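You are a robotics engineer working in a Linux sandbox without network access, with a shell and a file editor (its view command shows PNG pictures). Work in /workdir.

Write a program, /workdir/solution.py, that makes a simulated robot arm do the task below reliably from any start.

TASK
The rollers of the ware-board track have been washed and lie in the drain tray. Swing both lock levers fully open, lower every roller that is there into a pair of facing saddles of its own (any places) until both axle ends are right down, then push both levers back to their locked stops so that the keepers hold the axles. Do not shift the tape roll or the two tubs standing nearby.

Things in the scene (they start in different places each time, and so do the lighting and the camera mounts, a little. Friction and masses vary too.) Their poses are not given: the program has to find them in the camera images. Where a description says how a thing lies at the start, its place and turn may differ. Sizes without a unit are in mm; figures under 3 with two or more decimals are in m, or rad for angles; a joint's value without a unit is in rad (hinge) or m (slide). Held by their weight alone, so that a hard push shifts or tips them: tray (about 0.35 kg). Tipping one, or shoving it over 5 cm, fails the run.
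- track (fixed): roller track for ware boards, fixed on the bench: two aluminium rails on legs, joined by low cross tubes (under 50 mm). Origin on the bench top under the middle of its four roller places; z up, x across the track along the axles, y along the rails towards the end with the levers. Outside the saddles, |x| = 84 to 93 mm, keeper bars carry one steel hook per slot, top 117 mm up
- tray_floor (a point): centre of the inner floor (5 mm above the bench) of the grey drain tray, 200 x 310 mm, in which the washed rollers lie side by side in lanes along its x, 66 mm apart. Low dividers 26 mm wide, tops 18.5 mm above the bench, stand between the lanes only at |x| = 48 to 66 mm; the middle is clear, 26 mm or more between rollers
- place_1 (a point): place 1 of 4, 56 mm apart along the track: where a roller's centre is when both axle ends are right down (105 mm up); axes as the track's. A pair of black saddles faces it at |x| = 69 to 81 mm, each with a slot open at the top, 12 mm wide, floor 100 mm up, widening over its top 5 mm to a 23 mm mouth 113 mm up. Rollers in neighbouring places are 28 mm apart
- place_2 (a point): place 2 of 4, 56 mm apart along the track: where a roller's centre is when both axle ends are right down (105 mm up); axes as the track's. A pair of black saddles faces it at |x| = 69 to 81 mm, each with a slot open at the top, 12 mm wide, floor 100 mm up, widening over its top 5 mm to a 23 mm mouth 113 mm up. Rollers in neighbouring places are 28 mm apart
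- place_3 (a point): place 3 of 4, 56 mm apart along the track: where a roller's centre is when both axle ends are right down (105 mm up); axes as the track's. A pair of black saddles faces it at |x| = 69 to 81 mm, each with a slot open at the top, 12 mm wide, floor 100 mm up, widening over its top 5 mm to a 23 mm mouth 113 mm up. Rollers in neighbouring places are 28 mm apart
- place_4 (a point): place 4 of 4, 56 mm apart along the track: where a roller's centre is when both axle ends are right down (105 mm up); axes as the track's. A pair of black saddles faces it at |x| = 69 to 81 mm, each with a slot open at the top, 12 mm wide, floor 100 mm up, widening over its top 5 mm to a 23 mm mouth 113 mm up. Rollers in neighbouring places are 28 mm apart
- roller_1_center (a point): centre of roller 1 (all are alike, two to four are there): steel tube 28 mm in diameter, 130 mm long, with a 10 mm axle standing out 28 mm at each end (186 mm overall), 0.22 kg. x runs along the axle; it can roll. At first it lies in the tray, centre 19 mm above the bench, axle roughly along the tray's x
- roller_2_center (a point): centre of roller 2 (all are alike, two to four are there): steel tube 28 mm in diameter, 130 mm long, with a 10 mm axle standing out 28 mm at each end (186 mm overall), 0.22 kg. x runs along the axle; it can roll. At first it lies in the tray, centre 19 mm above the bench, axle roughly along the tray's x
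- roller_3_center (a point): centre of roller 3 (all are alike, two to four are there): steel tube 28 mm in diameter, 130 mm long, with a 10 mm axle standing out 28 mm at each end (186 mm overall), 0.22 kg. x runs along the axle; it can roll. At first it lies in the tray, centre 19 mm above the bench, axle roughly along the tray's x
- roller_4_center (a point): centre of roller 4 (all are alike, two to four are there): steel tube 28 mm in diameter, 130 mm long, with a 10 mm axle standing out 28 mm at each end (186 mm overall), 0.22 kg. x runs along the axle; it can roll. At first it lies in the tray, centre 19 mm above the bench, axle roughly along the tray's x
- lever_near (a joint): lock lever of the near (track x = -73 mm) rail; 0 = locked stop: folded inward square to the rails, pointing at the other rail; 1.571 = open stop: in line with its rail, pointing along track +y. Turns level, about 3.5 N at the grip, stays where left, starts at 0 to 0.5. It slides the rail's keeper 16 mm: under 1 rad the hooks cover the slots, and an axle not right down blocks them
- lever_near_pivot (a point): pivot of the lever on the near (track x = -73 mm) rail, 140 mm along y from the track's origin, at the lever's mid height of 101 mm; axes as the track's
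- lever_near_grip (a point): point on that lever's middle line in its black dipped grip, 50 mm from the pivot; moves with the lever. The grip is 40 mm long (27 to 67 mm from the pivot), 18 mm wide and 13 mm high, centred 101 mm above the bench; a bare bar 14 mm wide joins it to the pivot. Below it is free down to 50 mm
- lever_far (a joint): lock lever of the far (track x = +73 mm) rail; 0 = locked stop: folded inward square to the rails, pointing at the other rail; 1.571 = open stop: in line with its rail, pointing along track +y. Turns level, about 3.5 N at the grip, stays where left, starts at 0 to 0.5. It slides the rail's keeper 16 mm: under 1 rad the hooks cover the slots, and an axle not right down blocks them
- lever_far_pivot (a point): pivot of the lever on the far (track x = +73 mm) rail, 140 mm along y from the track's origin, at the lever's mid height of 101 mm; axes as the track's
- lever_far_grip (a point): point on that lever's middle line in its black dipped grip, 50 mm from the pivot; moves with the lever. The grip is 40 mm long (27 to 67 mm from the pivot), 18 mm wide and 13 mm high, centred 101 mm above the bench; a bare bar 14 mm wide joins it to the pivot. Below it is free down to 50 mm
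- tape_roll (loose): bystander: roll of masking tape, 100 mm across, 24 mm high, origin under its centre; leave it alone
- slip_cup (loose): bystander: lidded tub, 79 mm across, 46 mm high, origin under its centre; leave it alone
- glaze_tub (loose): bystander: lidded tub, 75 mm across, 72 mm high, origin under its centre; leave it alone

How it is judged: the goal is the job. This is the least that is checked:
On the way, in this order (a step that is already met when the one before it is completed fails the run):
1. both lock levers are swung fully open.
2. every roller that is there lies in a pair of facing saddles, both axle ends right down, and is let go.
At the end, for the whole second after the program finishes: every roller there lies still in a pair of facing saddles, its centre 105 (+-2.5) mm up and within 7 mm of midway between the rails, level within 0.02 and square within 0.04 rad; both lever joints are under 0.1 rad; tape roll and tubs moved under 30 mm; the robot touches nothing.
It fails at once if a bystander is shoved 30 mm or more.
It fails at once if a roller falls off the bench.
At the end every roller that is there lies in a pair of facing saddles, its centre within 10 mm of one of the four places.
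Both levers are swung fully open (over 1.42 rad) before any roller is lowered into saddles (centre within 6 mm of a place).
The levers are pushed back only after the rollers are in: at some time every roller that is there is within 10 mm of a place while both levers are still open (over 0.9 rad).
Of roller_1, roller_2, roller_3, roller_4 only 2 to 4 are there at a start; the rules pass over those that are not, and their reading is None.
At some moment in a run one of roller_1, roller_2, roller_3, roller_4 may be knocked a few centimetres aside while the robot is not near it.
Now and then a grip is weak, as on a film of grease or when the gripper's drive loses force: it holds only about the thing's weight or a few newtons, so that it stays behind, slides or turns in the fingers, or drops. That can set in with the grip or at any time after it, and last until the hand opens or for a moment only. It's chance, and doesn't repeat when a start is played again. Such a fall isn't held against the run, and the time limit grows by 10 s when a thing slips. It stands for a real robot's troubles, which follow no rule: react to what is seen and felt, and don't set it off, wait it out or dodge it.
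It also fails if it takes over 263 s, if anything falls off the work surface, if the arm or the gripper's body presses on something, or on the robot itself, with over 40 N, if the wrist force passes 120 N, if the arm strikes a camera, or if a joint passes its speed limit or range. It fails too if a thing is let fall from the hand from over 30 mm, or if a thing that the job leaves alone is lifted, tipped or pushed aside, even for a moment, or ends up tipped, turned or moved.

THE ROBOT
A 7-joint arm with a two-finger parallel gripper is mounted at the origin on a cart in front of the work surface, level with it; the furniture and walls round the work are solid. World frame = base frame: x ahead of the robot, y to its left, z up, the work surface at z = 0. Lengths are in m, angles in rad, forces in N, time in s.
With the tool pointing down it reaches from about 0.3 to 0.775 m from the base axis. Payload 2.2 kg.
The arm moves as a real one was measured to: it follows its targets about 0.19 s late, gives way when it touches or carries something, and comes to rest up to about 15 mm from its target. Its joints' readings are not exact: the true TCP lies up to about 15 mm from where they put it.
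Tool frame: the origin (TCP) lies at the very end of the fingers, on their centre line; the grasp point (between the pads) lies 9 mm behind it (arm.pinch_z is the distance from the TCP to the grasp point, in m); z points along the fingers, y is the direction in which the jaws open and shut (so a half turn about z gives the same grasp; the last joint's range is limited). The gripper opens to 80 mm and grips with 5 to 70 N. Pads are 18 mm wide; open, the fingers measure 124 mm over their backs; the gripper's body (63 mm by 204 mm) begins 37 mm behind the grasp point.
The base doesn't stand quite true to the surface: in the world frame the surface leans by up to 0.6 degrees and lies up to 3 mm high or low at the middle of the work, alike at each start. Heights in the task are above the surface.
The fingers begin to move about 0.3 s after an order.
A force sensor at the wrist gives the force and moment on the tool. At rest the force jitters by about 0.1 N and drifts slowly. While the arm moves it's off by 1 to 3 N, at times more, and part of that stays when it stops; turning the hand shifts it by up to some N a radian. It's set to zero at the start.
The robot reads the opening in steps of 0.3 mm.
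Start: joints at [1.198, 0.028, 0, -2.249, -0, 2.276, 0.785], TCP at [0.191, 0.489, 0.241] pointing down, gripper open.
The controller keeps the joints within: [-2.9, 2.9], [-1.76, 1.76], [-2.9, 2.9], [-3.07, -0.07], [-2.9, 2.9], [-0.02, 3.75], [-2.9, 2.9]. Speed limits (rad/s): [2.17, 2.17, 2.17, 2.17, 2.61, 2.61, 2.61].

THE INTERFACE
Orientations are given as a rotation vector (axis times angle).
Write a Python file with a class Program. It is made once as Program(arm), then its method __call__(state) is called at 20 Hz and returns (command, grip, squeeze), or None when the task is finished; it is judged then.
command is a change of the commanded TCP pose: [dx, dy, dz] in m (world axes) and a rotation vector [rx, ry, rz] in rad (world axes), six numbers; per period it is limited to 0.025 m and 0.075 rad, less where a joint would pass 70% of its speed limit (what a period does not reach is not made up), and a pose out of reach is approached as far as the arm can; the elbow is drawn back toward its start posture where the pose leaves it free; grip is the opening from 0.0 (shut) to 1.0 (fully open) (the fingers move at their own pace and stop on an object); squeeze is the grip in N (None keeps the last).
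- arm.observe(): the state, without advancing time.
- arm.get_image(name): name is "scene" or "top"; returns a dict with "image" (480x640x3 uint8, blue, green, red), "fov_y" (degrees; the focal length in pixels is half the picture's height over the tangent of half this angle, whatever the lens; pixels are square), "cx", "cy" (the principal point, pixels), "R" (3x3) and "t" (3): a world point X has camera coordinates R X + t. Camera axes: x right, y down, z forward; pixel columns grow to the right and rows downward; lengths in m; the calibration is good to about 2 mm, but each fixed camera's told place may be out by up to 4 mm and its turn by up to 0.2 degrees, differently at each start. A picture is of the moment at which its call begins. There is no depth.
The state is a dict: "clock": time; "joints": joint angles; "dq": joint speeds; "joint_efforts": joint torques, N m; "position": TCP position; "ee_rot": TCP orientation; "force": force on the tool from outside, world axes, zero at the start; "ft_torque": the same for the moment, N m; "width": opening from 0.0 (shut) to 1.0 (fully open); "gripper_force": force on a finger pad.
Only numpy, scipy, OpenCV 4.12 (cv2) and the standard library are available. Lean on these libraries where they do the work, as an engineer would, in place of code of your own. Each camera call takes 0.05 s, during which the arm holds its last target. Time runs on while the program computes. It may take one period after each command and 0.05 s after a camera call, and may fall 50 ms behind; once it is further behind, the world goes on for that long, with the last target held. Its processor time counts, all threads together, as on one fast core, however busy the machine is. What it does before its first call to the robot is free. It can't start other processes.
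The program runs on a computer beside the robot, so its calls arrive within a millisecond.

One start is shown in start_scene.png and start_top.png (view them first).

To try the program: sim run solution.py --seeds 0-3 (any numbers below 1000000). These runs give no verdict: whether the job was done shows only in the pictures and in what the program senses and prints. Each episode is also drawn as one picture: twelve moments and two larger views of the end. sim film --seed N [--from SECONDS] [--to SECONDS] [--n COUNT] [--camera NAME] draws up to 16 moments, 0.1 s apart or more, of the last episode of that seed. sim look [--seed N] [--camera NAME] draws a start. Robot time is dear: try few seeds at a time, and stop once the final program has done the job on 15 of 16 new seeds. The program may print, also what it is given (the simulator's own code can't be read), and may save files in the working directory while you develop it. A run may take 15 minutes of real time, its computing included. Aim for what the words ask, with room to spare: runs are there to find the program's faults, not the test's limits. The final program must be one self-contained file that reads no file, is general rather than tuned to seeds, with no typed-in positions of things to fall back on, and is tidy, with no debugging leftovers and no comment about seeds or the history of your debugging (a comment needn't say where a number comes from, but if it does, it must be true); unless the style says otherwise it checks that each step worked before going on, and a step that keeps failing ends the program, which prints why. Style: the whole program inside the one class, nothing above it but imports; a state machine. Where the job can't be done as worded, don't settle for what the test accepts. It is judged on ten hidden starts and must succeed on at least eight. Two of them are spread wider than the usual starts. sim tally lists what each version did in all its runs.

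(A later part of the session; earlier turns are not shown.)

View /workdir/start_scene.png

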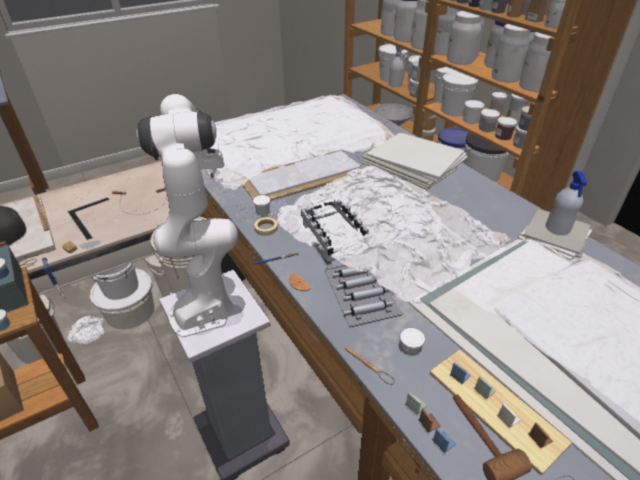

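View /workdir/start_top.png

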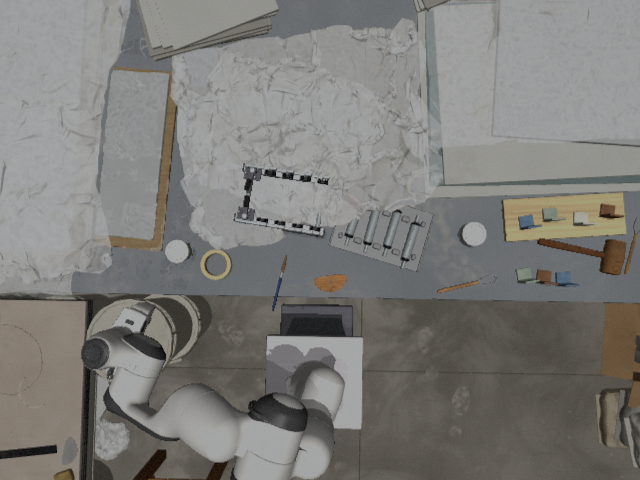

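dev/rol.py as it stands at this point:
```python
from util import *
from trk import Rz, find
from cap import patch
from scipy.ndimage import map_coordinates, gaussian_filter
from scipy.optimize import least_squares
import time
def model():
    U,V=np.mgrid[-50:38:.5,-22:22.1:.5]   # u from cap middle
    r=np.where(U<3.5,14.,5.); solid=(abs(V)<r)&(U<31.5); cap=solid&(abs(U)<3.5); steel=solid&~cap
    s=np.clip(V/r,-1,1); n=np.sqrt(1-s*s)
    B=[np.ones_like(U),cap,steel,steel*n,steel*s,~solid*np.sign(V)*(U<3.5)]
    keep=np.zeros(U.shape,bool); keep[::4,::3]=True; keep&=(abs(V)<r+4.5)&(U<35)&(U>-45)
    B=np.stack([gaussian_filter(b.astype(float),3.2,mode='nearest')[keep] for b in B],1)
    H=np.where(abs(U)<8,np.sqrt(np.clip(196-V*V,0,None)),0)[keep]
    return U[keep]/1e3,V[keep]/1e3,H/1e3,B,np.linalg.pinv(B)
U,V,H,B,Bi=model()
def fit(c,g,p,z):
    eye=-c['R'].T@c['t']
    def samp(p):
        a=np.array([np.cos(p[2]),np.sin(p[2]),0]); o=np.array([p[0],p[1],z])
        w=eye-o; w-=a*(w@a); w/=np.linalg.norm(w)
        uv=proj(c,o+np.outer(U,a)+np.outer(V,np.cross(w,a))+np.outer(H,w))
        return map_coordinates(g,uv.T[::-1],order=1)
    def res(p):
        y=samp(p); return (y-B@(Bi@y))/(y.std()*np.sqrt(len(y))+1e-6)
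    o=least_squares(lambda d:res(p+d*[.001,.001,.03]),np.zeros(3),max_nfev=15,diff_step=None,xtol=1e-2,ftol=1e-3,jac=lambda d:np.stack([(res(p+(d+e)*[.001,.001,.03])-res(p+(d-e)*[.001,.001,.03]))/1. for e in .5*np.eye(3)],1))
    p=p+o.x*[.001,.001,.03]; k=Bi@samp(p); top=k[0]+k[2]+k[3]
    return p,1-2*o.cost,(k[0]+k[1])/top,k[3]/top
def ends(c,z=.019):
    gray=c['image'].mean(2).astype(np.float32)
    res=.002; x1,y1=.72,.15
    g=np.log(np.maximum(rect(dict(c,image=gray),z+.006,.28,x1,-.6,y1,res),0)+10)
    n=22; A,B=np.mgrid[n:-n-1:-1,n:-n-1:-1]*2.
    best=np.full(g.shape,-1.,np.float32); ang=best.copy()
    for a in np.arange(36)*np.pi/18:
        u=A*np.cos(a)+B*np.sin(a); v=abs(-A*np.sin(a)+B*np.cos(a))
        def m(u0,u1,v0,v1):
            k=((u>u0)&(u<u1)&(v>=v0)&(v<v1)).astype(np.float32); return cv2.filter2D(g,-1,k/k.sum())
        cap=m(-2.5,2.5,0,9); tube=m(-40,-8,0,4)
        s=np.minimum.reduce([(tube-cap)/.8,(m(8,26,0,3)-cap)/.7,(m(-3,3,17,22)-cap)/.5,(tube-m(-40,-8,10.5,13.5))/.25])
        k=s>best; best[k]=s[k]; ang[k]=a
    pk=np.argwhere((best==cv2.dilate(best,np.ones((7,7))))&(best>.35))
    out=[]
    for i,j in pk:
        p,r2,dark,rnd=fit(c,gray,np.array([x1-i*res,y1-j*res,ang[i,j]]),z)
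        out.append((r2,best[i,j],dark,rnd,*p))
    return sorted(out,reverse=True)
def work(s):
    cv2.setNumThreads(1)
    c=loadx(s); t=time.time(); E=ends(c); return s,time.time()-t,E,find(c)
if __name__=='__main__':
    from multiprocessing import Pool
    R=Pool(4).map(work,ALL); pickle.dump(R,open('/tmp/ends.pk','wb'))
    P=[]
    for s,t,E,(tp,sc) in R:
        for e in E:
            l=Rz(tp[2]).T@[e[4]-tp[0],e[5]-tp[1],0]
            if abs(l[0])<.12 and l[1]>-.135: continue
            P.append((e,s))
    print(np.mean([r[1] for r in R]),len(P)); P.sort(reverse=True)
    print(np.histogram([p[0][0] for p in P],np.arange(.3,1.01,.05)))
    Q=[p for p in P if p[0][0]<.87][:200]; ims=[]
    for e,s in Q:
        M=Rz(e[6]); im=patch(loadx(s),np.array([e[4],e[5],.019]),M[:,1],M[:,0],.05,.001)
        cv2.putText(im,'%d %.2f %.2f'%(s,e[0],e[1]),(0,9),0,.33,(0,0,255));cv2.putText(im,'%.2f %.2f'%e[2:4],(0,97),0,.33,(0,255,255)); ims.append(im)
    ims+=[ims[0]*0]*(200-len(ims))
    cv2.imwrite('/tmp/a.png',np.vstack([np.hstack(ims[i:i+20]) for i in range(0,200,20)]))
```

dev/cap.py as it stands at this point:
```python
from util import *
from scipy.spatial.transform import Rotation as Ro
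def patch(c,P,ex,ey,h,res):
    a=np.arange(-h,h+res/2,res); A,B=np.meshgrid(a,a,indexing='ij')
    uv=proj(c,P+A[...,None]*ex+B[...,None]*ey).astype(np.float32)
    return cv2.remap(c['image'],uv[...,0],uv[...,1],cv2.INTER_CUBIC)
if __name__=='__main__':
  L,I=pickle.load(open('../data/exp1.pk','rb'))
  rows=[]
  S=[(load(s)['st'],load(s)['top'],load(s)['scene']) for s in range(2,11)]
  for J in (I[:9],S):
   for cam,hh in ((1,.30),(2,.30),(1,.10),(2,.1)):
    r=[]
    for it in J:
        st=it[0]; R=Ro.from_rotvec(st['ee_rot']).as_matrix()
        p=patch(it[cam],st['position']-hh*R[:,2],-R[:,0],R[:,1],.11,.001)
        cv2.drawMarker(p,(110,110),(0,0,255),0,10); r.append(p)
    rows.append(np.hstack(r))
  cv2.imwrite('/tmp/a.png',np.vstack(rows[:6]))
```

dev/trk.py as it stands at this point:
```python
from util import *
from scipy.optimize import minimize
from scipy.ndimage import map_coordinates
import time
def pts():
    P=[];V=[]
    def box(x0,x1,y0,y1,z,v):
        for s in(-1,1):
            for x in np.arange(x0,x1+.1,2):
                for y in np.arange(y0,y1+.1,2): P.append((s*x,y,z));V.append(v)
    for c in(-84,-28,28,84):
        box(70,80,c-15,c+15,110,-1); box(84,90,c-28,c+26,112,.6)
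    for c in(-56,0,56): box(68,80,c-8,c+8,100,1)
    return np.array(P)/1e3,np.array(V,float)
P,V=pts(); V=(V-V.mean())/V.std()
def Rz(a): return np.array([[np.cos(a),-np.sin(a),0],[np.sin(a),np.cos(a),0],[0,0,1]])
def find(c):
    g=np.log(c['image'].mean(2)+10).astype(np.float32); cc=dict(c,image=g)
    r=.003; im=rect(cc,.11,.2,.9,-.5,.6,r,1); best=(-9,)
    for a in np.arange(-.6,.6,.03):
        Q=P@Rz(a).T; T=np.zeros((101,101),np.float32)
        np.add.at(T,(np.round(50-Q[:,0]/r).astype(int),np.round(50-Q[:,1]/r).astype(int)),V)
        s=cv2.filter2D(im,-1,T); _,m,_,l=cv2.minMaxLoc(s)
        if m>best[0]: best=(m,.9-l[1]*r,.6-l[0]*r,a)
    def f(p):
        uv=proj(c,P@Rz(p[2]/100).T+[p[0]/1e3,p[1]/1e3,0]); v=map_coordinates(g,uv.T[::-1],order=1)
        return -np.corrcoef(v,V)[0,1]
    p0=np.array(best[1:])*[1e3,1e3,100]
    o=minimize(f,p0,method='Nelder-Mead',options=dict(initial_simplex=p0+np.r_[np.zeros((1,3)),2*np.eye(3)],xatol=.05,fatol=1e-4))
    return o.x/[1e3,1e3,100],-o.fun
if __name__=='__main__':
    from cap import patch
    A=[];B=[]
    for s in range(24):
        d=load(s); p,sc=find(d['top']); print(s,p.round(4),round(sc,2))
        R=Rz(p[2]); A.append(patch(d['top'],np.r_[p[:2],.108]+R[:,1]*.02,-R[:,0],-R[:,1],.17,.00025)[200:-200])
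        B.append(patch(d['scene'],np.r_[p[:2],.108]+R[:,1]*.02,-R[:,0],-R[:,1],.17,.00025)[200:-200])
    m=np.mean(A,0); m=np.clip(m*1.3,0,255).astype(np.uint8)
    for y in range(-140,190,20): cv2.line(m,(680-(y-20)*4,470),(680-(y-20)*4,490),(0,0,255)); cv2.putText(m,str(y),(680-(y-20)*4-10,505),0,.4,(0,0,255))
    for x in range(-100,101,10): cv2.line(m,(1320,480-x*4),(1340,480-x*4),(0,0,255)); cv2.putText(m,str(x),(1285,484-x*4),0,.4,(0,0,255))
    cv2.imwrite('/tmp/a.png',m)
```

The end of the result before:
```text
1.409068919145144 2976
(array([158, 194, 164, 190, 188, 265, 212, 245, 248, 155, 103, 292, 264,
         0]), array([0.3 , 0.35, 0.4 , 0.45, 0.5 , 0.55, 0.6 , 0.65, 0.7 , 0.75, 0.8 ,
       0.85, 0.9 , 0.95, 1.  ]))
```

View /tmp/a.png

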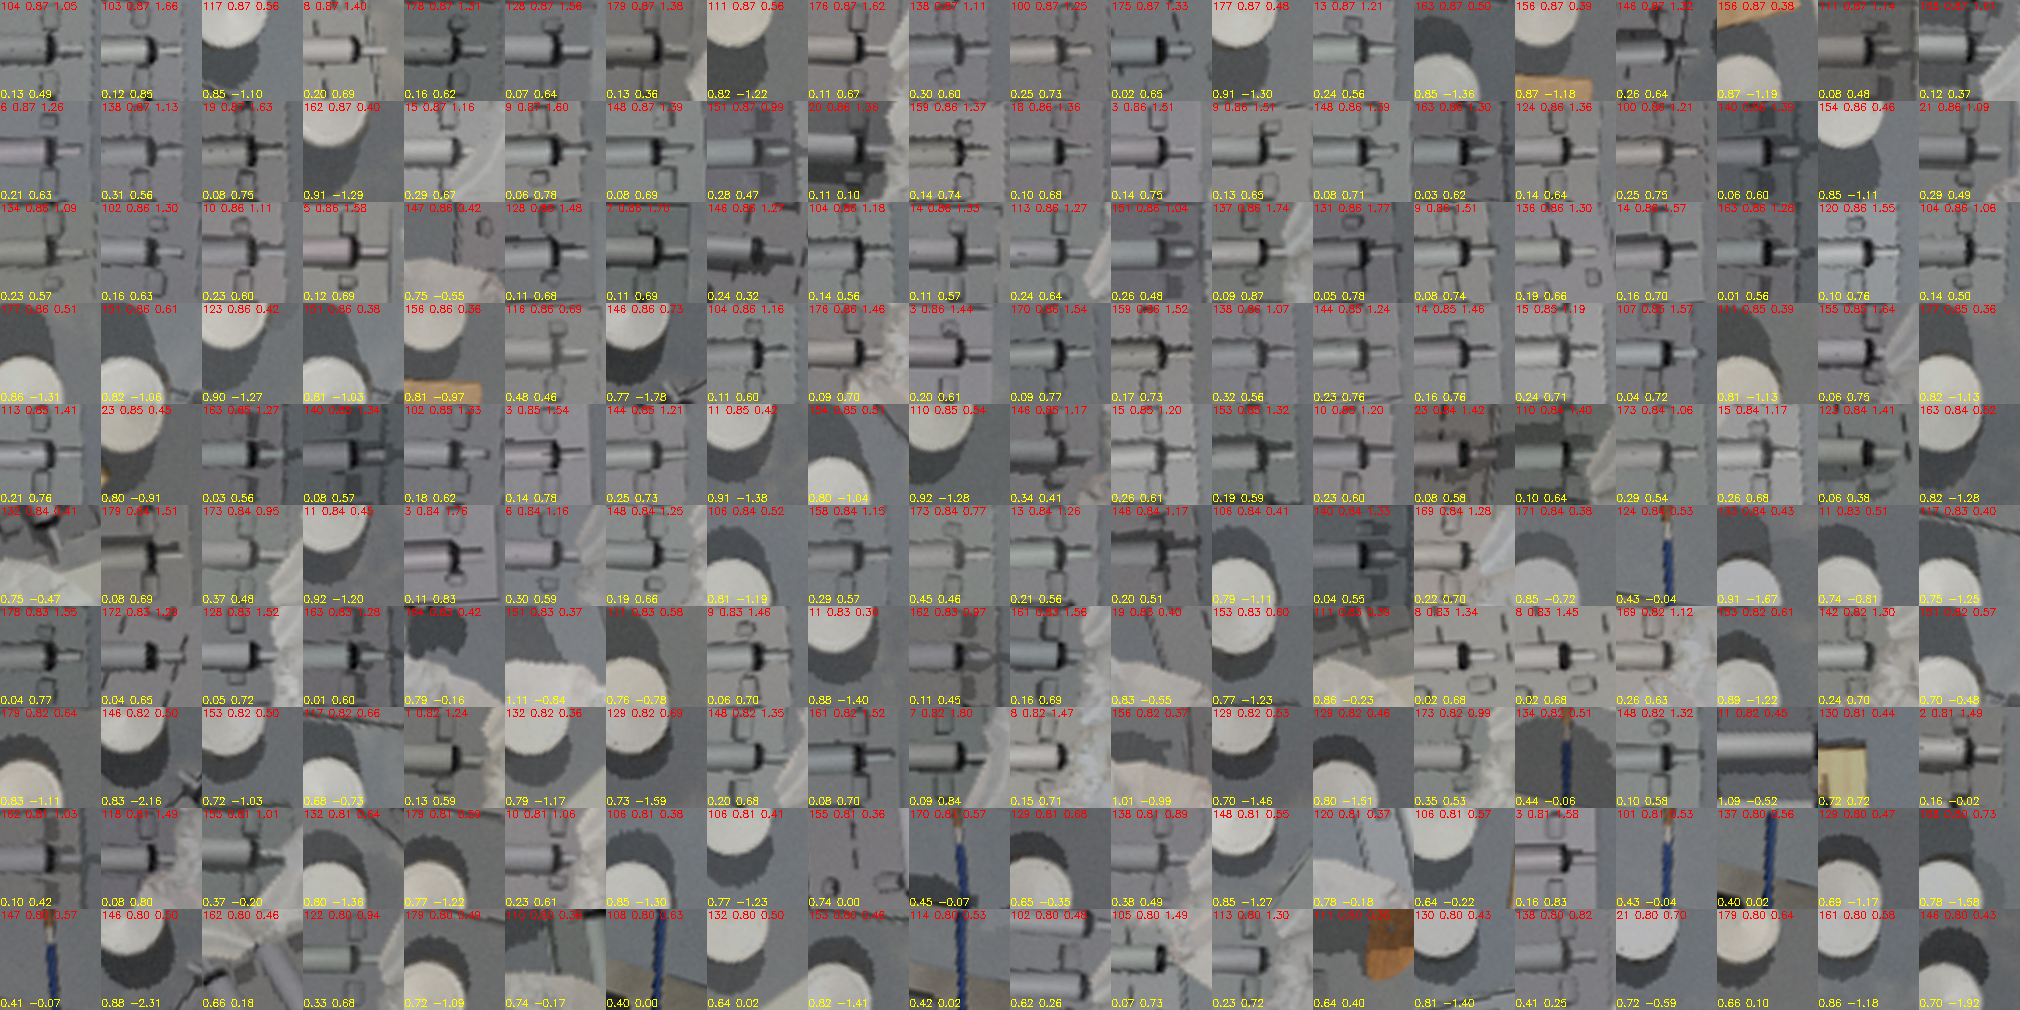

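```bash
cd /workdir/dev; cat > rol2.py <<'E'
from rol import *
R=pickle.load(open('/tmp/ends.pk','rb'))
P=[];D=[];cl=[]
for s,t,E,(tp,sc) in R:
    G=[]
    for e in E:
        l=Rz(tp[2]).T@[e[4]-tp[0],e[5]-tp[1],0]
        if abs(l[0])<.12 and l[1]>-.135: continue
        if e[2]<.58 and e[0]>.6 and e[1]>.45: P.append((e[0]+.15*min(e[1],1.2)+.3*min(e[3],.4),e,s))
        if e[2]<.58 and e[0]>.72 and e[1]>.6 and e[3]>.2: G.append(e)
    C=[np.array(e[4:6])-.0615*np.array([np.cos(e[6]),np.sin(e[6])]) for e in G]
    for i in range(len(G)):
        R_=Rz(G[i][6])[:2,:2]; box=np.array([[x,y] for x in np.linspace(-.0315,.0315,7) for y in np.linspace(-.102,.102,21)])@R_.T+C[i]
        l=(box-tp[:2])@Rz(tp[2])[:2,:2]
        d=np.maximum(np.maximum(abs(abs(l[:,0])-.081)-.012,-.115-l[:,1]),0).min()
        if d<.015: cl.append((s,round(d*1e3)))
        for j in range(i):
            if np.linalg.norm(C[i]-C[j])<.02 and np.cos(G[i][6]-G[j][6])<0: D.append([*(R_.T@(C[i]-C[j])*1e3),np.sin(G[i][6]-G[j][6])])
print(len(D),np.mean(D,0),np.std(D,0),np.abs(D).max(0)); print(cl)
print(sorted([(round(r[3][1],2),r[0]) for r in R])[:10])
P.sort(reverse=True); Q=[p for p in P if p[0]<1.1][:200]; ims=[]
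for q,e,s in Q:
    M=Rz(e[6]); im=patch(loadx(s),np.array([e[4],e[5],.019]),M[:,1],M[:,0],.05,.001)
    cv2.putText(im,'%d %.2f %.2f'%(s,e[0],e[1]),(0,9),0,.33,(0,0,255));cv2.putText(im,'%.2f %.2f %.2f'%(*e[2:4],q),(0,97),0,.33,(0,255,255)); ims.append(im)
ims+=[ims[0]*0]*(200-len(ims))
cv2.imwrite('/tmp/a.png',np.vstack([np.hstack(ims[i:i+20]) for i in range(0,200,20)]))
E
python3 rol2.py
```

View /tmp/a.png

```text
269 [-2.23254372  0.15716484 -0.00436834] [0.97455826 1.5202783  0.04529914] [5.22955085 6.57545085 0.26987216]
[(0, 6), (2, 1), (11, 0), (14, 0), (14, 0), (15, 0), (18, 8), (21, 0), (21, 0), (22, 12), (103, 0), (120, 14), (123, 8), (123, 12), (139, 0), (139, 0), (146, 9), (146, 12), (146, 0), (150, 4), (150, 6), (157, 0), (157, 0), (158, 1), (173, 12), (173, 12), (175, 0)]
[(np.float64(0.78), 177), (np.float64(0.8), 101), (np.float64(0.83), 174), (np.float64(0.84), 135), (np.float64(0.85), 112), (np.float64(0.85), 173), (np.float64(0.86), 115), (np.float64(0.86), 118), (np.float64(0.86), 123), (np.float64(0.86), 133)]
```

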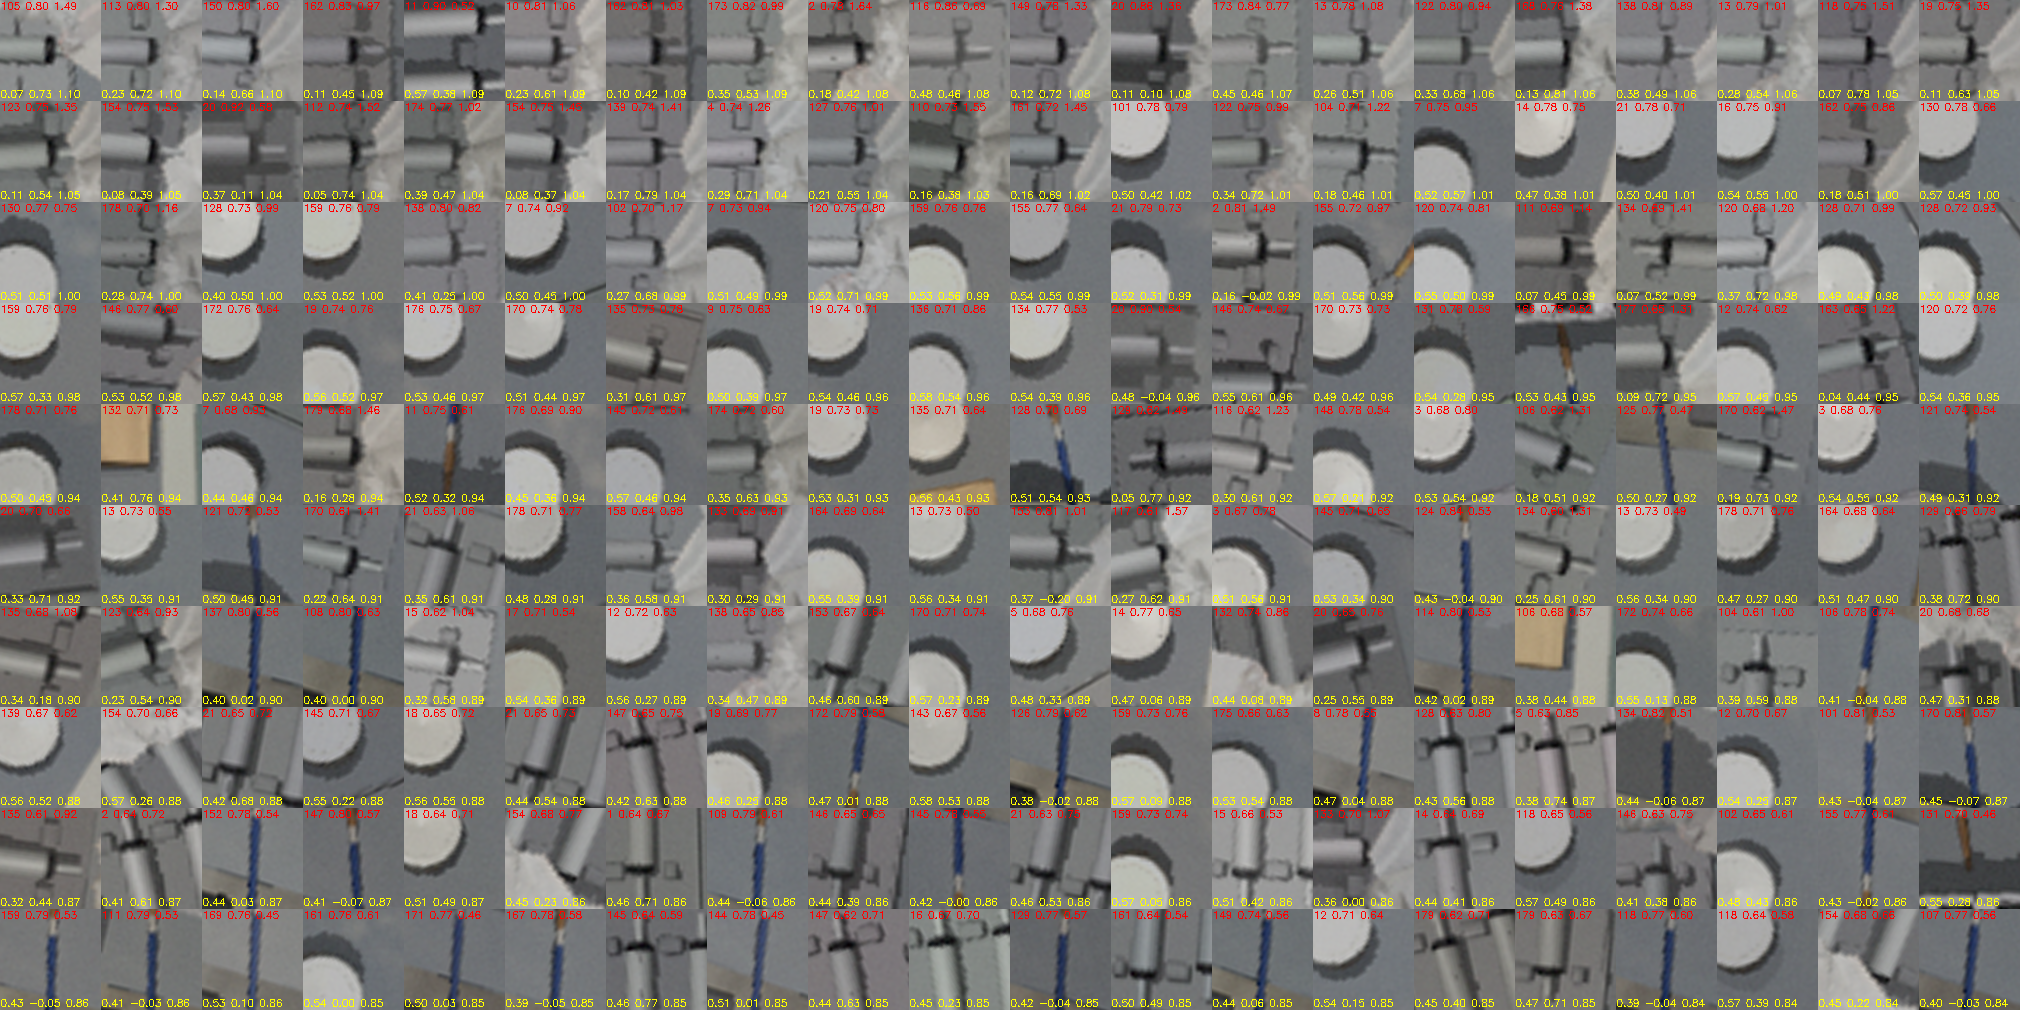

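```bash
cd /workdir; cat > solution.py <<'E'
"""Refit the washed rollers to the ware-board track and lock them in."""
from collections import deque

import cv2
import numpy as np
from scipy.ndimage import gaussian_filter, map_coordinates
from scipy.optimize import minimize
from scipy.spatial.transform import Rotation


class Program:
    DT = 0.05
    UP = np.array([0.0, 0.0, 1.0])
    JAW_SPAN = 0.080

    PLACES_Y = (-0.084, -0.028, 0.028, 0.084)
    SEAT_Z = 0.105
    PIVOT_X, PIVOT_Y = 0.073, 0.140
    LEVER_TOP = 0.1075
    LEVER_OPEN = np.pi / 2
    RADIUS = 0.014
    CAP_X = 0.0605
    TRAY_FLOOR = 0.005

    WRIST_CAP = np.array([0.0, 0.0, -0.290])
    WRIST_CAP_RADIUS = 0.032

    LOOK_POSE = np.array([0.30, 0.0, 0.20])
    TRAVEL_Z = 0.150
    PUSH_RADIUS = 0.052
    PUSH_Z = 0.095
    PUSH_GAP = 0.018

    class Stuck(Exception):
        pass

    def __init__(self, arm):
        self.arm = arm
        self.state_name = "survey"
        self.steps = None
        self.now = None
        self.opening, self.squeeze = 0.0, 60.0
        self.offset = np.zeros(3)
        self.trim = np.zeros(6)
        self.trim_axes = np.eye(3)
        self.wrenches = deque(maxlen=6)
        self.failures = {}
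        self.filled = set()
        self.end_model = self.make_end_model()

    def __call__(self, state):
        self.sense(state)
        while self.state_name != "done":
            if self.steps is None:
                self.steps = getattr(self, "state_" + self.state_name)()
            try:
                next(self.steps)
                return self.servo(), self.opening / self.JAW_SPAN, self.squeeze
            except StopIteration as end:
                self.state_name, self.steps = end.value, None
            except self.Stuck as reason:
                print(f"giving up in state '{self.state_name}': {reason}")
                break
        return None

    def log(self, *a):
        pass

    def failed(self, what, limit):
        self.failures[what] = self.failures.get(what, 0) + 1
        print(f"{self.now['clock']:.1f} s: {what}")
        if self.failures[what] >= limit:
            raise self.Stuck(f"{what}, {limit} times")

    # ------------------------------------------------------------------ states

    def state_survey(self):
        yield from self.wait(0.1)
        view = self.picture()
        match = self.find_track(view)
        if match < 0.55:
            self.failed("the track is not to be seen", 3)
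            return "survey"
        self.lever_angle = {side: self.find_lever(view, side) for side in (-1, 1)}
        self.count = len(self.find_rollers(view))
        self.log("track", self.origin, self.yaw, match, self.lever_angle, self.count)
        return "gauge"

    def state_gauge(self):
        spot = self.lever_point(-1, self.lever_angle[-1], 0.0, self.LEVER_TOP)
        yield from self.move(spot + 0.045 * self.UP, self.hand(self.yaw))
        yield from self.wait(0.3)
        self.sight_wrist()
        yield from self.move(spot + 0.022 * self.UP)
        yield from self.settle()
        if not (yield from self.feel(spot - 0.02 * self.UP, 0.02, 4.0)):
            self.failed("the fingers missed the lever's top", 3)
            yield from self.rise()
            return "gauge"
        self.offset[2] += self.LEVER_TOP - self.tcp[2]
        self.log("gauge", self.offset)
        yield from self.move(spot + 0.015 * self.UP)
        self.sight_wrist()
        self.track_offset = self.offset.copy()
        return "unlock"

    def state_unlock(self):
        for side in (-1, 1):
            if self.lever_angle[side] < 1.47:
                yield from self.swing(side, self.LEVER_OPEN)
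        return "inspect"

    def state_inspect(self):
        yield from self.rise()
        yield from self.move(self.LOOK_POSE, self.hand(0.0))
        yield from self.wait(0.2)
        view = self.picture()
        self.lever_angle = {side: self.find_lever(view, side) for side in (-1, 1)}
        loose = self.find_rollers(view)
        self.log("inspect", self.lever_angle, loose)
        if not loose:
            return "done" if max(self.lever_angle.values()) < 0.3 else "lock"
        if min(self.lever_angle.values()) < 1.45:
            self.failed("a lever is not open", 3)
            return "unlock"
        self.roller = min(loose, key=lambda r: np.linalg.norm(r[0] - self.origin))
        free = [i for i in range(4) if i not in self.filled]
        self.place = free[min(len(loose), len(free)) - 1]
        return "pick"

    def state_pick(self):
        centre, yaw = self.roller
        shift, tilt = self.plan_grasp(centre, yaw)
        hand = self.hand(yaw, tilt)
        along, _, down = hand.as_matrix().T
        spot = centre + shift * along
        self.log("grasp", centre, yaw, shift, tilt)
        self.opening = 0.048
        yield from self.move(spot - (self.TRAVEL_Z - spot[2]) * down, hand)
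        yield from self.wait(0.25)
        self.sight_wrist()
        yield from self.move(spot - (self.TRAVEL_Z - spot[2]) * down)
        yield from self.feel(spot - 0.035 * down, 0.12, 10.0)
        yield from self.settle()
        self.sight_wrist()
        yield from self.move(spot - 0.030 * down)
        touched = yield from self.feel(spot + 0.024 * down, 0.025, 5.0)
        depth = (self.tcp - spot) @ down
        self.log("floor", touched, depth, self.tcp - spot)
        if depth < 0.002:
            self.failed("the fingers were stopped above the roller", 5)
            return "inspect"
        yield from self.move(self.tcp - 0.003 * down)
        yield from self.wait(0.2)
        yield from self.set_jaws(0.0)
        self.log("closed", self.width, self.now["gripper_force"], self.tcp - spot)
        if not self.holding():
            self.failed("the jaws did not close on a roller", 5)
            yield from self.set_jaws(0.048)
            return "inspect"
        self.in_hand = np.array([-shift, 0.0, -0.011])
        yield from self.move(spot - (self.TRAVEL_Z - spot[2]) * down)
        return "seat"

    def state_seat(self):
        self.offset = self.track_offset.copy()
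        turn = np.round((self.roller[1] - self.yaw) / np.pi) * np.pi
        hand = self.hand(self.yaw + turn)
        seat = self.on_track(0.0, self.PLACES_Y[self.place], self.SEAT_Z) - hand.apply(self.in_hand)
        yield from self.move(seat + 0.045 * self.UP, hand)
        yield from self.move(seat + 0.030 * self.UP)
        for _ in range(6):
            yield from self.settle()
            if not self.holding():
                self.failed("a roller slipped from the fingers", 5)
                return "inspect"
            yield from self.feel(seat - 0.008 * self.UP, 0.02, 6.0, comply=True)
            yield from self.wait(0.2)
            force, moment = self.load()
            miss = self.axes.T @ (self.tcp - seat)
            self.log("seat", miss, self.axes.T @ force, self.axes.T @ moment)
            if miss[2] < 0.005:
                break
            seat += self.axes[:, 0] * 0.004 * np.sign(moment @ self.axes[:, 1])
            yield from self.move(seat + 0.026 * self.UP)
        else:
            raise self.Stuck("the roller does not go in")
        self.probe_seat = True
        yield from self.before_release(seat)
        yield from self.set_jaws(0.040)
        self.filled.add(self.place)
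        return "inspect"

    def before_release(self, seat):
        yield

    def state_lock(self):
        self.opening = 0.0
        self.offset = self.track_offset.copy()
        for side in (-1, 1):
            if self.lever_angle[side] > 0.06:
                yield from self.swing(side, 0.0)
        return "inspect"

    # ------------------------------------------------------------------ skills

    def swing(self, side, stop):
        start = self.lever_angle[side]
        way = 1.0 if stop > 0 else -1.0
        entry = self.lever_point(side, start, -way * (self.PUSH_GAP + 0.008), self.PUSH_Z)
        if self.tcp[2] < 0.12:
            yield from self.rise(0.13)
        yield from self.move(entry + 0.035 * self.UP, self.hand(self.yaw))
        yield from self.wait(0.2)
        if (yield from self.feel(entry, 0.05, 6.0)):
            self.failed("the fingers were stopped above a lever", 3)
            return
        self.tare()
        angle = start - way * 0.008 / self.PUSH_RADIUS
        while way * (angle - stop) < 0.4 and np.linalg.norm(self.load()[0]) < 12.0:
            angle += way * self.DT * (1.0 if way * (stop - angle) > 0.15 else 0.35)
            lever = np.clip(angle, 0.0, self.LEVER_OPEN) if way * (angle - stop) > 0 else angle
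            lead = (angle - lever) * self.PUSH_RADIUS - way * self.PUSH_GAP
            self.goal = self.lever_point(side, lever, lead, self.PUSH_Z) - self.offset
            yield
        self.log("swing", side, stop, angle, self.axes.T @ (self.tcp - self.origin), self.axes.T @ self.load()[0])
        self.relax()
        back = self.lever_point(side, stop, -way, 0.0) - self.lever_point(side, stop, 0.0, 0.0)
        yield from self.move(self.tcp + 0.008 * back)
        yield from self.wait(0.1)

    def set_jaws(self, opening):
        self.opening = opening
        yield from self.wait(0.45)
        for _ in range(30):
            before = self.width
            yield from self.wait(0.1)
            if abs(self.width - before) < 0.0004:
                return

    def holding(self):
        return abs(self.width - 2 * self.RADIUS) < 0.003

    def plan_grasp(self, centre, yaw):
        return 0.0, 0.0

    # ------------------------------------------------------------------ motion

    def sense(self, state):
        self.turn = Rotation.from_rotvec(state["ee_rot"])
        if self.now is None:
            self.goal = self.sent = self.expected = np.array(state["position"])
            self.goal_turn = self.sent_turn = self.expected_turn = self.turn
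            self.history = deque([(self.goal, self.turn)] * 2, maxlen=2)
        self.now = state
        self.width = state["width"] * self.JAW_SPAN
        self.wrenches.append(np.r_[state["force"], state["ft_torque"]])

    @property
    def tcp(self):
        return self.now["position"] + self.offset

    def servo(self):
        past, past_turn = self.history[0]
        step = 0.42 * (past - self.expected)
        twist = 0.42 * (past_turn * self.expected_turn.inv()).as_rotvec()
        self.expected = self.expected + step
        self.expected_turn = Rotation.from_rotvec(twist) * self.expected_turn
        self.history.append((self.goal.copy(), self.goal_turn))
        gain = 0.15 / (1.0 + np.linalg.norm(step) / 0.003 + np.linalg.norm(twist) / 0.01)
        self.trim[:3] += gain * self.trim_axes @ (self.expected - self.now["position"])
        self.trim[3:] += gain * self.trim_axes.trace() / 3 * (self.expected_turn * self.turn.inv()).as_rotvec()
        self.trim = np.clip(self.trim, -self.TRIM_LIMIT, self.TRIM_LIMIT)
        shift = self.goal + self.trim[:3] - self.sent
        twist = (Rotation.from_rotvec(self.trim[3:]) * self.goal_turn * self.sent_turn.inv()).as_rotvec()
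        shift *= min(1.0, 0.024 / (np.linalg.norm(shift) + 1e-12))
        twist *= min(1.0, 0.070 / (np.linalg.norm(twist) + 1e-12))
        self.sent = self.sent + shift
        self.sent_turn = Rotation.from_rotvec(twist) * self.sent_turn
        return np.r_[shift, twist]

    TRIM_LIMIT = np.array([0.03] * 3 + [0.1] * 3)

    def wait(self, seconds):
        for _ in range(round(seconds / self.DT)):
            yield

    def move(self, point, turn=None, speed=0.25):
        self.trim_axes = np.eye(3)
        start, start_turn = self.goal, self.goal_turn
        shift = point - self.offset - start
        twist = np.zeros(3) if turn is None else (turn * start_turn.inv()).as_rotvec()
        length = np.linalg.norm(shift)
        seconds = max(length / speed, np.sqrt(length / 0.2), np.linalg.norm(twist) / 0.8, self.DT)
        for u in np.linspace(0.0, 1.0, int(np.ceil(seconds / self.DT)) + 1)[1:]:
            u = u * u * (3.0 - 2.0 * u)
            self.goal = start + u * shift
            self.goal_turn = Rotation.from_rotvec(u * twist) * start_turn
            yield

    def rise(self, height=TRAVEL_Z):
        point = self.goal + self.offset
        if point[2] < height:
            yield from self.move(np.r_[point[:2], height])

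    def settle(self):
        for _ in range(30):
            yield
            if (np.linalg.norm(self.goal - self.now["position"]) < 0.0012
                    and (self.goal_turn * self.turn.inv()).magnitude() < 0.008):
                return

    def tare(self):
        self.zero = np.mean(self.wrenches, axis=0)

    def load(self):
        wrench = self.wrenches[-1] - self.zero
        return wrench[:3], wrench[3:] - np.cross(self.turn.apply([0, 0, 0.21]), wrench[:3])

    def relax(self):
        self.goal = self.expected = np.array(self.now["position"])
        self.history.extend([(self.goal, self.goal_turn)] * 2)
        self.trim_axes = np.zeros((3, 3))

    def feel(self, point, speed, limit, comply=False):
        self.tare()
        self.trim_axes = np.eye(3)
        shift = point - self.offset - self.goal
        steps = int(np.ceil(np.linalg.norm(shift) / (speed * self.DT)))
        way = shift / np.linalg.norm(shift)
        for step in range(steps + 5):
            if step < steps:
                self.goal = self.goal + shift / steps
            yield
            force = self.load()[0]
            if -force @ way > limit or np.linalg.norm(force) > limit + 10.0:
                self.relax()
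                return True
        return False

    def sight_wrist(self):
        view = self.picture()
        state = view["state"]
        wrist = Rotation.from_rotvec(state["ee_rot"]) * Rotation.from_euler("z", np.pi / 4 - state["joints"][6])
        told = state["position"] + [0.0, 0.0, self.offset[2]] + wrist.apply(self.WRIST_CAP)
        error, contrast = self.find_wrist_cap(view, told)
        self.log("wrist", told, error, contrast)
        if contrast > 0.2:
            self.offset[:2] = error

    # ---------------------------------------------------------------- geometry

    @staticmethod
    def flat_turn(yaw):
        c, s = np.cos(yaw), np.sin(yaw)
        return np.array([[c, -s, 0.0], [s, c, 0.0], [0.0, 0.0, 1.0]])

    @staticmethod
    def hand(yaw, tilt=0.0):
        return Rotation.from_euler("xz", [np.pi + tilt, yaw])

    def on_track(self, x, y, z):
        return self.origin + np.stack(np.broadcast_arrays(x, y, z), axis=-1) @ self.axes.T

    def lever_point(self, side, angle, lead, z, radius=PUSH_RADIUS):
        inward = radius * np.cos(angle) - lead * np.sin(angle)
        forward = radius * np.sin(angle) + lead * np.cos(angle)
        return self.on_track(side * (self.PIVOT_X - inward), self.PIVOT_Y + forward, z)

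    # ------------------------------------------------------------------ vision

    def picture(self):
        state = self.arm.observe()
        view = dict(self.arm.get_image("top"), state=state)
        view["grey"] = view["image"].mean(axis=2, dtype=np.float32)
        return view

    @staticmethod
    def sample(view, points):
        seen = points @ view["R"].T + view["t"]
        focal = 0.5 * view["grey"].shape[0] / np.tan(np.radians(view["fov_y"]) / 2)
        rows = focal * seen[..., 1] / seen[..., 2] + view["cy"]
        columns = focal * seen[..., 0] / seen[..., 2] + view["cx"]
        return map_coordinates(view["grey"], [rows, columns], order=1, mode="nearest")

    def shade(self, view, points):
        return np.log(self.sample(view, points) + 10.0)

    def plan_view(self, view, z, step):
        x, y = np.mgrid[0.26:0.80:step, -0.56:0.42:step]
        points = np.stack([x, y, np.full_like(x, z)], axis=-1)
        return points, self.shade(view, points)

    @staticmethod
    def polish(cost, start, steps):
        simplex = np.vstack([np.zeros(len(start)), np.eye(len(start))])
        best = minimize(lambda d: cost(start + d * steps), simplex[0], method="Nelder-Mead",
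                        options=dict(initial_simplex=simplex, xatol=0.05, fatol=1e-3))
        return start + best.x * steps, best.fun

    def find_track(self, view):
        patches = [(70, 80, y - 15, y + 15, 110, -1.0) for y in (-84, -28, 28, 84)]
        patches += [(68, 80, y - 8, y + 8, 100, 1.0) for y in (-56, 0, 56)]
        patches += [(84, 90, -110, 110, 112, 0.6)]
        model = np.array([(side * x, y, z, tone) for x0, x1, y0, y1, z, tone in patches for side in (-1, 1)
                          for x in range(x0, x1 + 1, 2) for y in range(y0, y1 + 1, 2)])
        points, tones = model[:, :3] / 1000.0, model[:, 3] - model[:, 3].mean()
        step, half = 0.003, 50
        grid, image = self.plan_view(view, 0.11, step)
        guesses = []
        for yaw in np.arange(-0.9, 0.91, 0.03):
            cells = np.round(points @ self.flat_turn(yaw).T / step).astype(int) + half
            kernel = np.zeros((2 * half + 1,) * 2, np.float32)
            np.add.at(kernel, (cells[:, 0], cells[:, 1]), tones)
            _, peak, _, (column, row) = cv2.minMaxLoc(cv2.filter2D(image, -1, kernel))
            guesses.append((peak, *grid[row, column, :2], yaw))

        def cost(pose):
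            placed = points @ self.flat_turn(pose[2]).T + [pose[0], pose[1], 0.0]
            return -np.corrcoef(self.shade(view, placed), tones)[0, 1]

        pose, value = self.polish(cost, np.array(max(guesses)[1:]), np.array([0.002, 0.002, 0.02]))
        self.origin, self.yaw, self.axes = np.r_[pose[:2], 0.0], pose[2], self.flat_turn(pose[2])
        return -value

    def find_lever(self, view, side):
        angles = np.arange(-0.1, 1.7, 0.01)
        angle, radius, lead = np.meshgrid(angles, np.arange(0.036, 0.064, 0.002),
                                          np.arange(-0.009, 0.0091, 0.002), indexing="ij")
        shades = self.shade(view, self.lever_point(side, angle, lead, 0.103, radius))
        return angles[np.argmin(shades.mean(axis=(1, 2)))]

    def find_wrist_cap(self, view, told):
        angle = np.linspace(0.0, 2 * np.pi, 60, endpoint=False)
        ring = np.stack([np.cos(angle), np.sin(angle), 0.0 * angle], axis=-1)

        def cost(error):
            centre = told + np.pad(np.atleast_2d(error), ((0, 0), (0, 1)))[:, None]
            rim = self.shade(view, centre + (self.WRIST_CAP_RADIUS + 0.002) * ring)
            cap = self.shade(view, centre + (self.WRIST_CAP_RADIUS - 0.002) * ring)
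            return np.squeeze((cap - rim).mean(axis=1))

        grid = np.mgrid[-0.026:0.0261:0.002, -0.026:0.0261:0.002].reshape(2, -1).T
        error, value = self.polish(cost, grid[np.argmin(cost(grid))], np.full(2, 0.001))
        return error, -value

    @staticmethod
    def make_end_model():
        u, v = np.mgrid[-50:38:0.5, -22:22.1:0.5]
        radius = np.where(u < 3.5, 14.0, 5.0)
        solid = (abs(v) < radius) & (u < 32.5)
        cap = solid & (abs(u) < 3.5)
        steel = solid & ~cap
        sine = np.clip(v / radius, -1.0, 1.0)
        layers = [np.ones_like(u), cap, steel, steel * np.sqrt(1 - sine ** 2), steel * sine,
                  ~solid * np.sign(v) * (u < 3.5)]
        used = np.zeros(u.shape, bool)
        used[::4, ::3] = True
        used &= (abs(v) < radius + 4.5) & (u > -45) & (u < 35)
        basis = np.stack([gaussian_filter(a.astype(float), 3.2, mode="nearest")[used] for a in layers], axis=1)
        height = np.where(abs(u) < 8, np.sqrt(np.clip(14.0 ** 2 - v ** 2, 0.0, None)), 0.0)
        return np.stack([u[used], v[used], height[used]], axis=1) / 1000.0, basis, np.linalg.pinv(basis)

    @staticmethod
    def end_cues(mean):
        cap, tube = mean(-2.5, 2.5, -9, 9), mean(-40, -8, -4, 4)
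        beside = np.minimum(mean(-3, 3, 17, 22), mean(-3, 3, -22, -17))
        flanks = mean(-40, -8, 10.5, 13.5), mean(-40, -8, -13.5, -10.5)
        return np.minimum.reduce([(tube - cap) / 0.8, (mean(8, 26, -3, 3) - cap) / 0.7, (beside - cap) / 0.5 + 0.3,
                                  (tube - sum(flanks) / 2) / 0.25, (tube - np.maximum(*flanks)) / 0.2 + 0.7])

    def fit_end(self, view, point, yaw):
        points, basis, inverse = self.end_model
        eye = -view["R"].T @ view["t"]

        def greys(pose):
            middle = np.array([pose[0], pose[1], point[2]])
            along = np.array([np.cos(pose[2]), np.sin(pose[2]), 0.0])
            facing = eye - middle - along * ((eye - middle) @ along)
            facing /= np.linalg.norm(facing)
            return self.sample(view, middle + points @ [along, np.cross(facing, along), facing])

        def cost(pose):
            grey = greys(pose)
            return np.var(grey - basis @ (inverse @ grey)) / (np.var(grey) + 1e-6)

        across = self.flat_turn(yaw)[:2, 1]
        starts = [np.r_[point[:2] + side * across, yaw + turn]
                  for side in (-0.006, -0.003, 0.0, 0.003, 0.006) for turn in (-0.2, -0.1, 0.0, 0.1, 0.2)]
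        pose, misfit = self.polish(cost, min(starts, key=cost), np.array([0.0015, 0.0015, 0.05]))
        ground, cap, steel, gloss = (inverse @ greys(pose))[:4]
        return pose, misfit, (ground + cap) / (ground + steel + gloss), gloss / (ground + steel + gloss)

    def find_ends(self, view):
        grid, image = self.plan_view(view, 0.025, 0.002)
        x, y = np.mgrid[-44:45:2, -44:45:2]
        yaws = np.arange(36) * np.pi / 18
        scores = []
        for yaw in yaws:
            u, v = x * np.cos(yaw) + y * np.sin(yaw), y * np.cos(yaw) - x * np.sin(yaw)

            def mean(u0, u1, v0, v1):
                box = ((u > u0) & (u < u1) & (v > v0) & (v < v1)).astype(np.float32)
                return cv2.filter2D(image, -1, box / box.sum())

            scores.append(self.end_cues(mean))
        best, which = np.max(scores, axis=0), np.argmax(scores, axis=0)
        ends = []
        for row, column in np.argwhere((best == cv2.dilate(best, np.ones((7, 7)))) & (best > 0.45)):
            point = np.r_[grid[row, column, :2], self.TRAY_FLOOR + self.RADIUS]
            ends.append((*self.fit_end(view, point, yaws[which[row, column]]), best[row, column]))
        return ends

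    def find_rollers(self, view):
        rollers = []
        ends = [e for e in self.find_ends(view) if e[1] < 0.25 and e[2] < 0.5 and e[3] > 0.05 and e[4] > 0.5]
        for pose, *_ in sorted(ends, key=lambda e: e[1]):
            cap = np.r_[pose[:2], self.TRAY_FLOOR + self.RADIUS]
            x, y, _ = self.axes.T @ (cap - self.origin)
            if abs(x) < 0.12 and y > -0.135:
                continue
            centre = cap - self.CAP_X * self.flat_turn(pose[2])[:, 0]
            for roller in rollers:
                if np.linalg.norm(roller["centre"] - centre) < 0.022:
                    span = roller["cap"] - cap
                    if abs(np.linalg.norm(span) - 2 * self.CAP_X) < 0.008:
                        roller.update(centre=cap + span / 2, yaw=np.arctan2(span[1], span[0]))
                    break
            else:
                rollers.append(dict(centre=centre, cap=cap, yaw=pose[2]))
        return [(r["centre"], (r["yaw"] + 1.2) % np.pi - 1.2) for r in rollers]
E
cat > dev/tail.py <<'E'

import pickle as _pk
_Base = Program
class Program(_Base):
    def __init__(s, arm):
        super().__init__(arm); s.L=[]; s.V=[]; s.dumped=False
    def log(s,*a):
        with np.printoptions(precision=4,suppress=True,linewidth=200,legacy='1.25'):
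            print('%.1f'%s.now['clock'],*[round(float(x),4) if isinstance(x,(float,np.floating)) else x for x in a])
    def picture(s):
        v=super().picture(); s.V.append(dict({k:x for k,x in v.items() if k!='grey'},sn=s.state_name)); return v
    def dump(s):
        k=int(abs(s.V[0]['t'][0]*1e7+s.V[0]['t'][1]*1e8))%100000
        _pk.dump((s.L,s.V),open('/workdir/data/r%05d.pk'%k,'wb')); print('DUMP',k)
    def __call__(s,st):
        try: r=super().__call__(st)
        except Exception:
            s.dump(); raise
        s.L.append(dict(st,goal=s.goal.copy(),exp=s.expected.copy(),trim=s.trim.copy(),off=s.offset.copy(),sn=s.state_name,op=s.opening,re=(s.turn*s.expected_turn.inv()).as_rotvec()))
        if r is None: s.dump()
        return r
E
cat > dev/probe.py <<'E'
    def before_release(s, seat):
        base=s.tcp.copy(); out=[]
        yield from s.move(base+[0,0,.002]); yield from s.wait(.5)
        for ax in (0,1):
            for sg in (1,-1):
                hit=yield from s.feel(base+[0,0,.002]+sg*.014*s.axes[:,ax],.008,4.)
                out.append((s.axes.T@(s.tcp-seat))[ax]*1e3)
                yield from s.move(base+[0,0,.002]); yield from s.wait(.5)
        s.log('PROBE',np.array(out),'mid',np.mean(out[:2]),np.mean(out[2:]))
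        s.sight_wrist(); s.offset=s.track_offset.copy()
        yield from s.feel(base-[0,0,.006],.02,5.)
E
cat > dev/go.sh <<'E'
#!/bin/bash
# usage: go.sh seeds [extra]
cd /workdir; cat solution.py dev/tail.py $2 > dev/run.py
sim run dev/run.py --seeds $1 > /tmp/o
python3 - <<'P'
import re,os
t=open('/tmp/o').read()
for blk in re.split(r'(?m)^(?=seed \d+: )',t):
    m=re.match(r'seed (\d+)',blk); k=re.search(r'DUMP (\d+)',blk)
    if m and k: os.rename('data/r%05d.pk'%int(k[1]),'data/run%s.pk'%m[1])
P
cat /tmp/o; cat /tmp/o >> dev/all.log
E
chmod +x dev/go.sh; time dev/go.sh 10 dev/probe.py
```

```text
seed 10: ran (90.68 s, 11.08 s of it while the program computed)
  peaks (forces smoothed over 0.04 s; joint_speed as a share of its limit): {'wrist_N': 13.91, 'joint_speed': 0.55}
  printed:
    0.1 track [0.5399 0.0714 0.    ] -0.1043 0.9338 {-1: 0.0999999999999999, 1: 0.2899999999999998} 2
    4.6 wrist [0.5368 0.2116 0.4405] [-0.0005  0.0006] 0.4067
    7.7 gauge [-0.0005  0.0006 -0.0052]
    8.0 wrist [0.531  0.2165 0.3982] [-0.0005  0.0016] 0.3848
    11.9 swing -1 1.5708 1.6387 [-0.0485  0.2031  0.0927] [11.2953  3.398  -5.7538]
    17.3 swing 1 1.5708 1.9612 [0.0629 0.1999 0.0942] [-10.5107   6.8621  -0.7696]
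    20.1 inspect {-1: 1.5399999999999991, 1: 1.589999999999999} [(array([ 0.4881, -0.1985,  0.019 ]), -0.11774925154749094), (array([ 0.5195, -0.2779,  0.019 ]), -0.10243197548443894)]
    20.1 grasp [ 0.4881 -0.1985  0.019 ] -0.1177 0.0 0.0
    23.9 wrist [ 0.4896 -0.2035  0.4353] [-0.0012  0.0016] 0.4612
    26.4 wrist [ 0.4893 -0.2003  0.3439] [-0.0017  0.0022] 0.438
    28.7 floor True 0.018 [ 0.0003 -0.0002 -0.018 ]
    29.8 closed 0.0269 59.9841 [ 0.0019 -0.0024 -0.0168]
    35.3 seat [ 0.0001 -0.0033  0.0024] [ 0.9761 -1.1916  2.5036] [-0.014   0.2272  0.1008]
    43.3 PROBE [ 7.7334 -0.1851  1.0553 -7.4233] mid 3.7741 -3.184
    43.3 wrist [0.5387 0.0352 0.3869] [-0.0007  0.0013] 0.3778
    46.6 inspect {-1: 1.5399999999999991, 1: 1.589999999999999} [(array([ 0.5212, -0.2643,  0.019 ]), -0.10175995674605853)]
    46.6 grasp [ 0.5212 -0.2643  0.019 ] -0.1018 0.0 0.0
    50.4 wrist [ 0.5242 -0.2709  0.434 ] [-0.0008  0.0018] 0.5156
    53.0 wrist [ 0.5211 -0.2663  0.3437] [-0.0013  0.0024] 0.4903
    55.4 floor True 0.0178 [ 0.0006 -0.0005 -0.0178]
    56.5 closed 0.0269 59.6645 [ 0.0015 -0.0022 -0.0169]
    62.0 seat [ 0.0016 -0.0048 -0.0004] [-0.7185 -2.4645  4.4503] [0.167  0.3343 0.327 ]
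    68.3 PROBE [ 4.5184  4.2945 -3.1858 -4.5216] mid 4.4064 -3.8537
    68.3 wrist [ 0.5316 -0.0188  0.3854] [-0.0012  0.0013] 0.3799
    71.6 inspect {-1: 1.5399999999999991, 1: 1.589999999999999} []
    78.9 swing -1 0.0 -0.2762 [-0.0143  0.1593  0.0938] [ 2.4251 12.4929 -1.8096]
    84.5 swing 1 0.0 -0.2587 [0.0142 0.1577 0.0973] [-4.7706 10.5149  3.7225]
    87.0 inspect {-1: -5.551115123125783e-17, 1: -5.551115123125783e-17} []
    DUMP 52490
seed 10 drawn, picture: /workdir/pics/film_28_10.png
1 run

real	1m35.871s
user	0m0.055s
sys	0m0.012s
```

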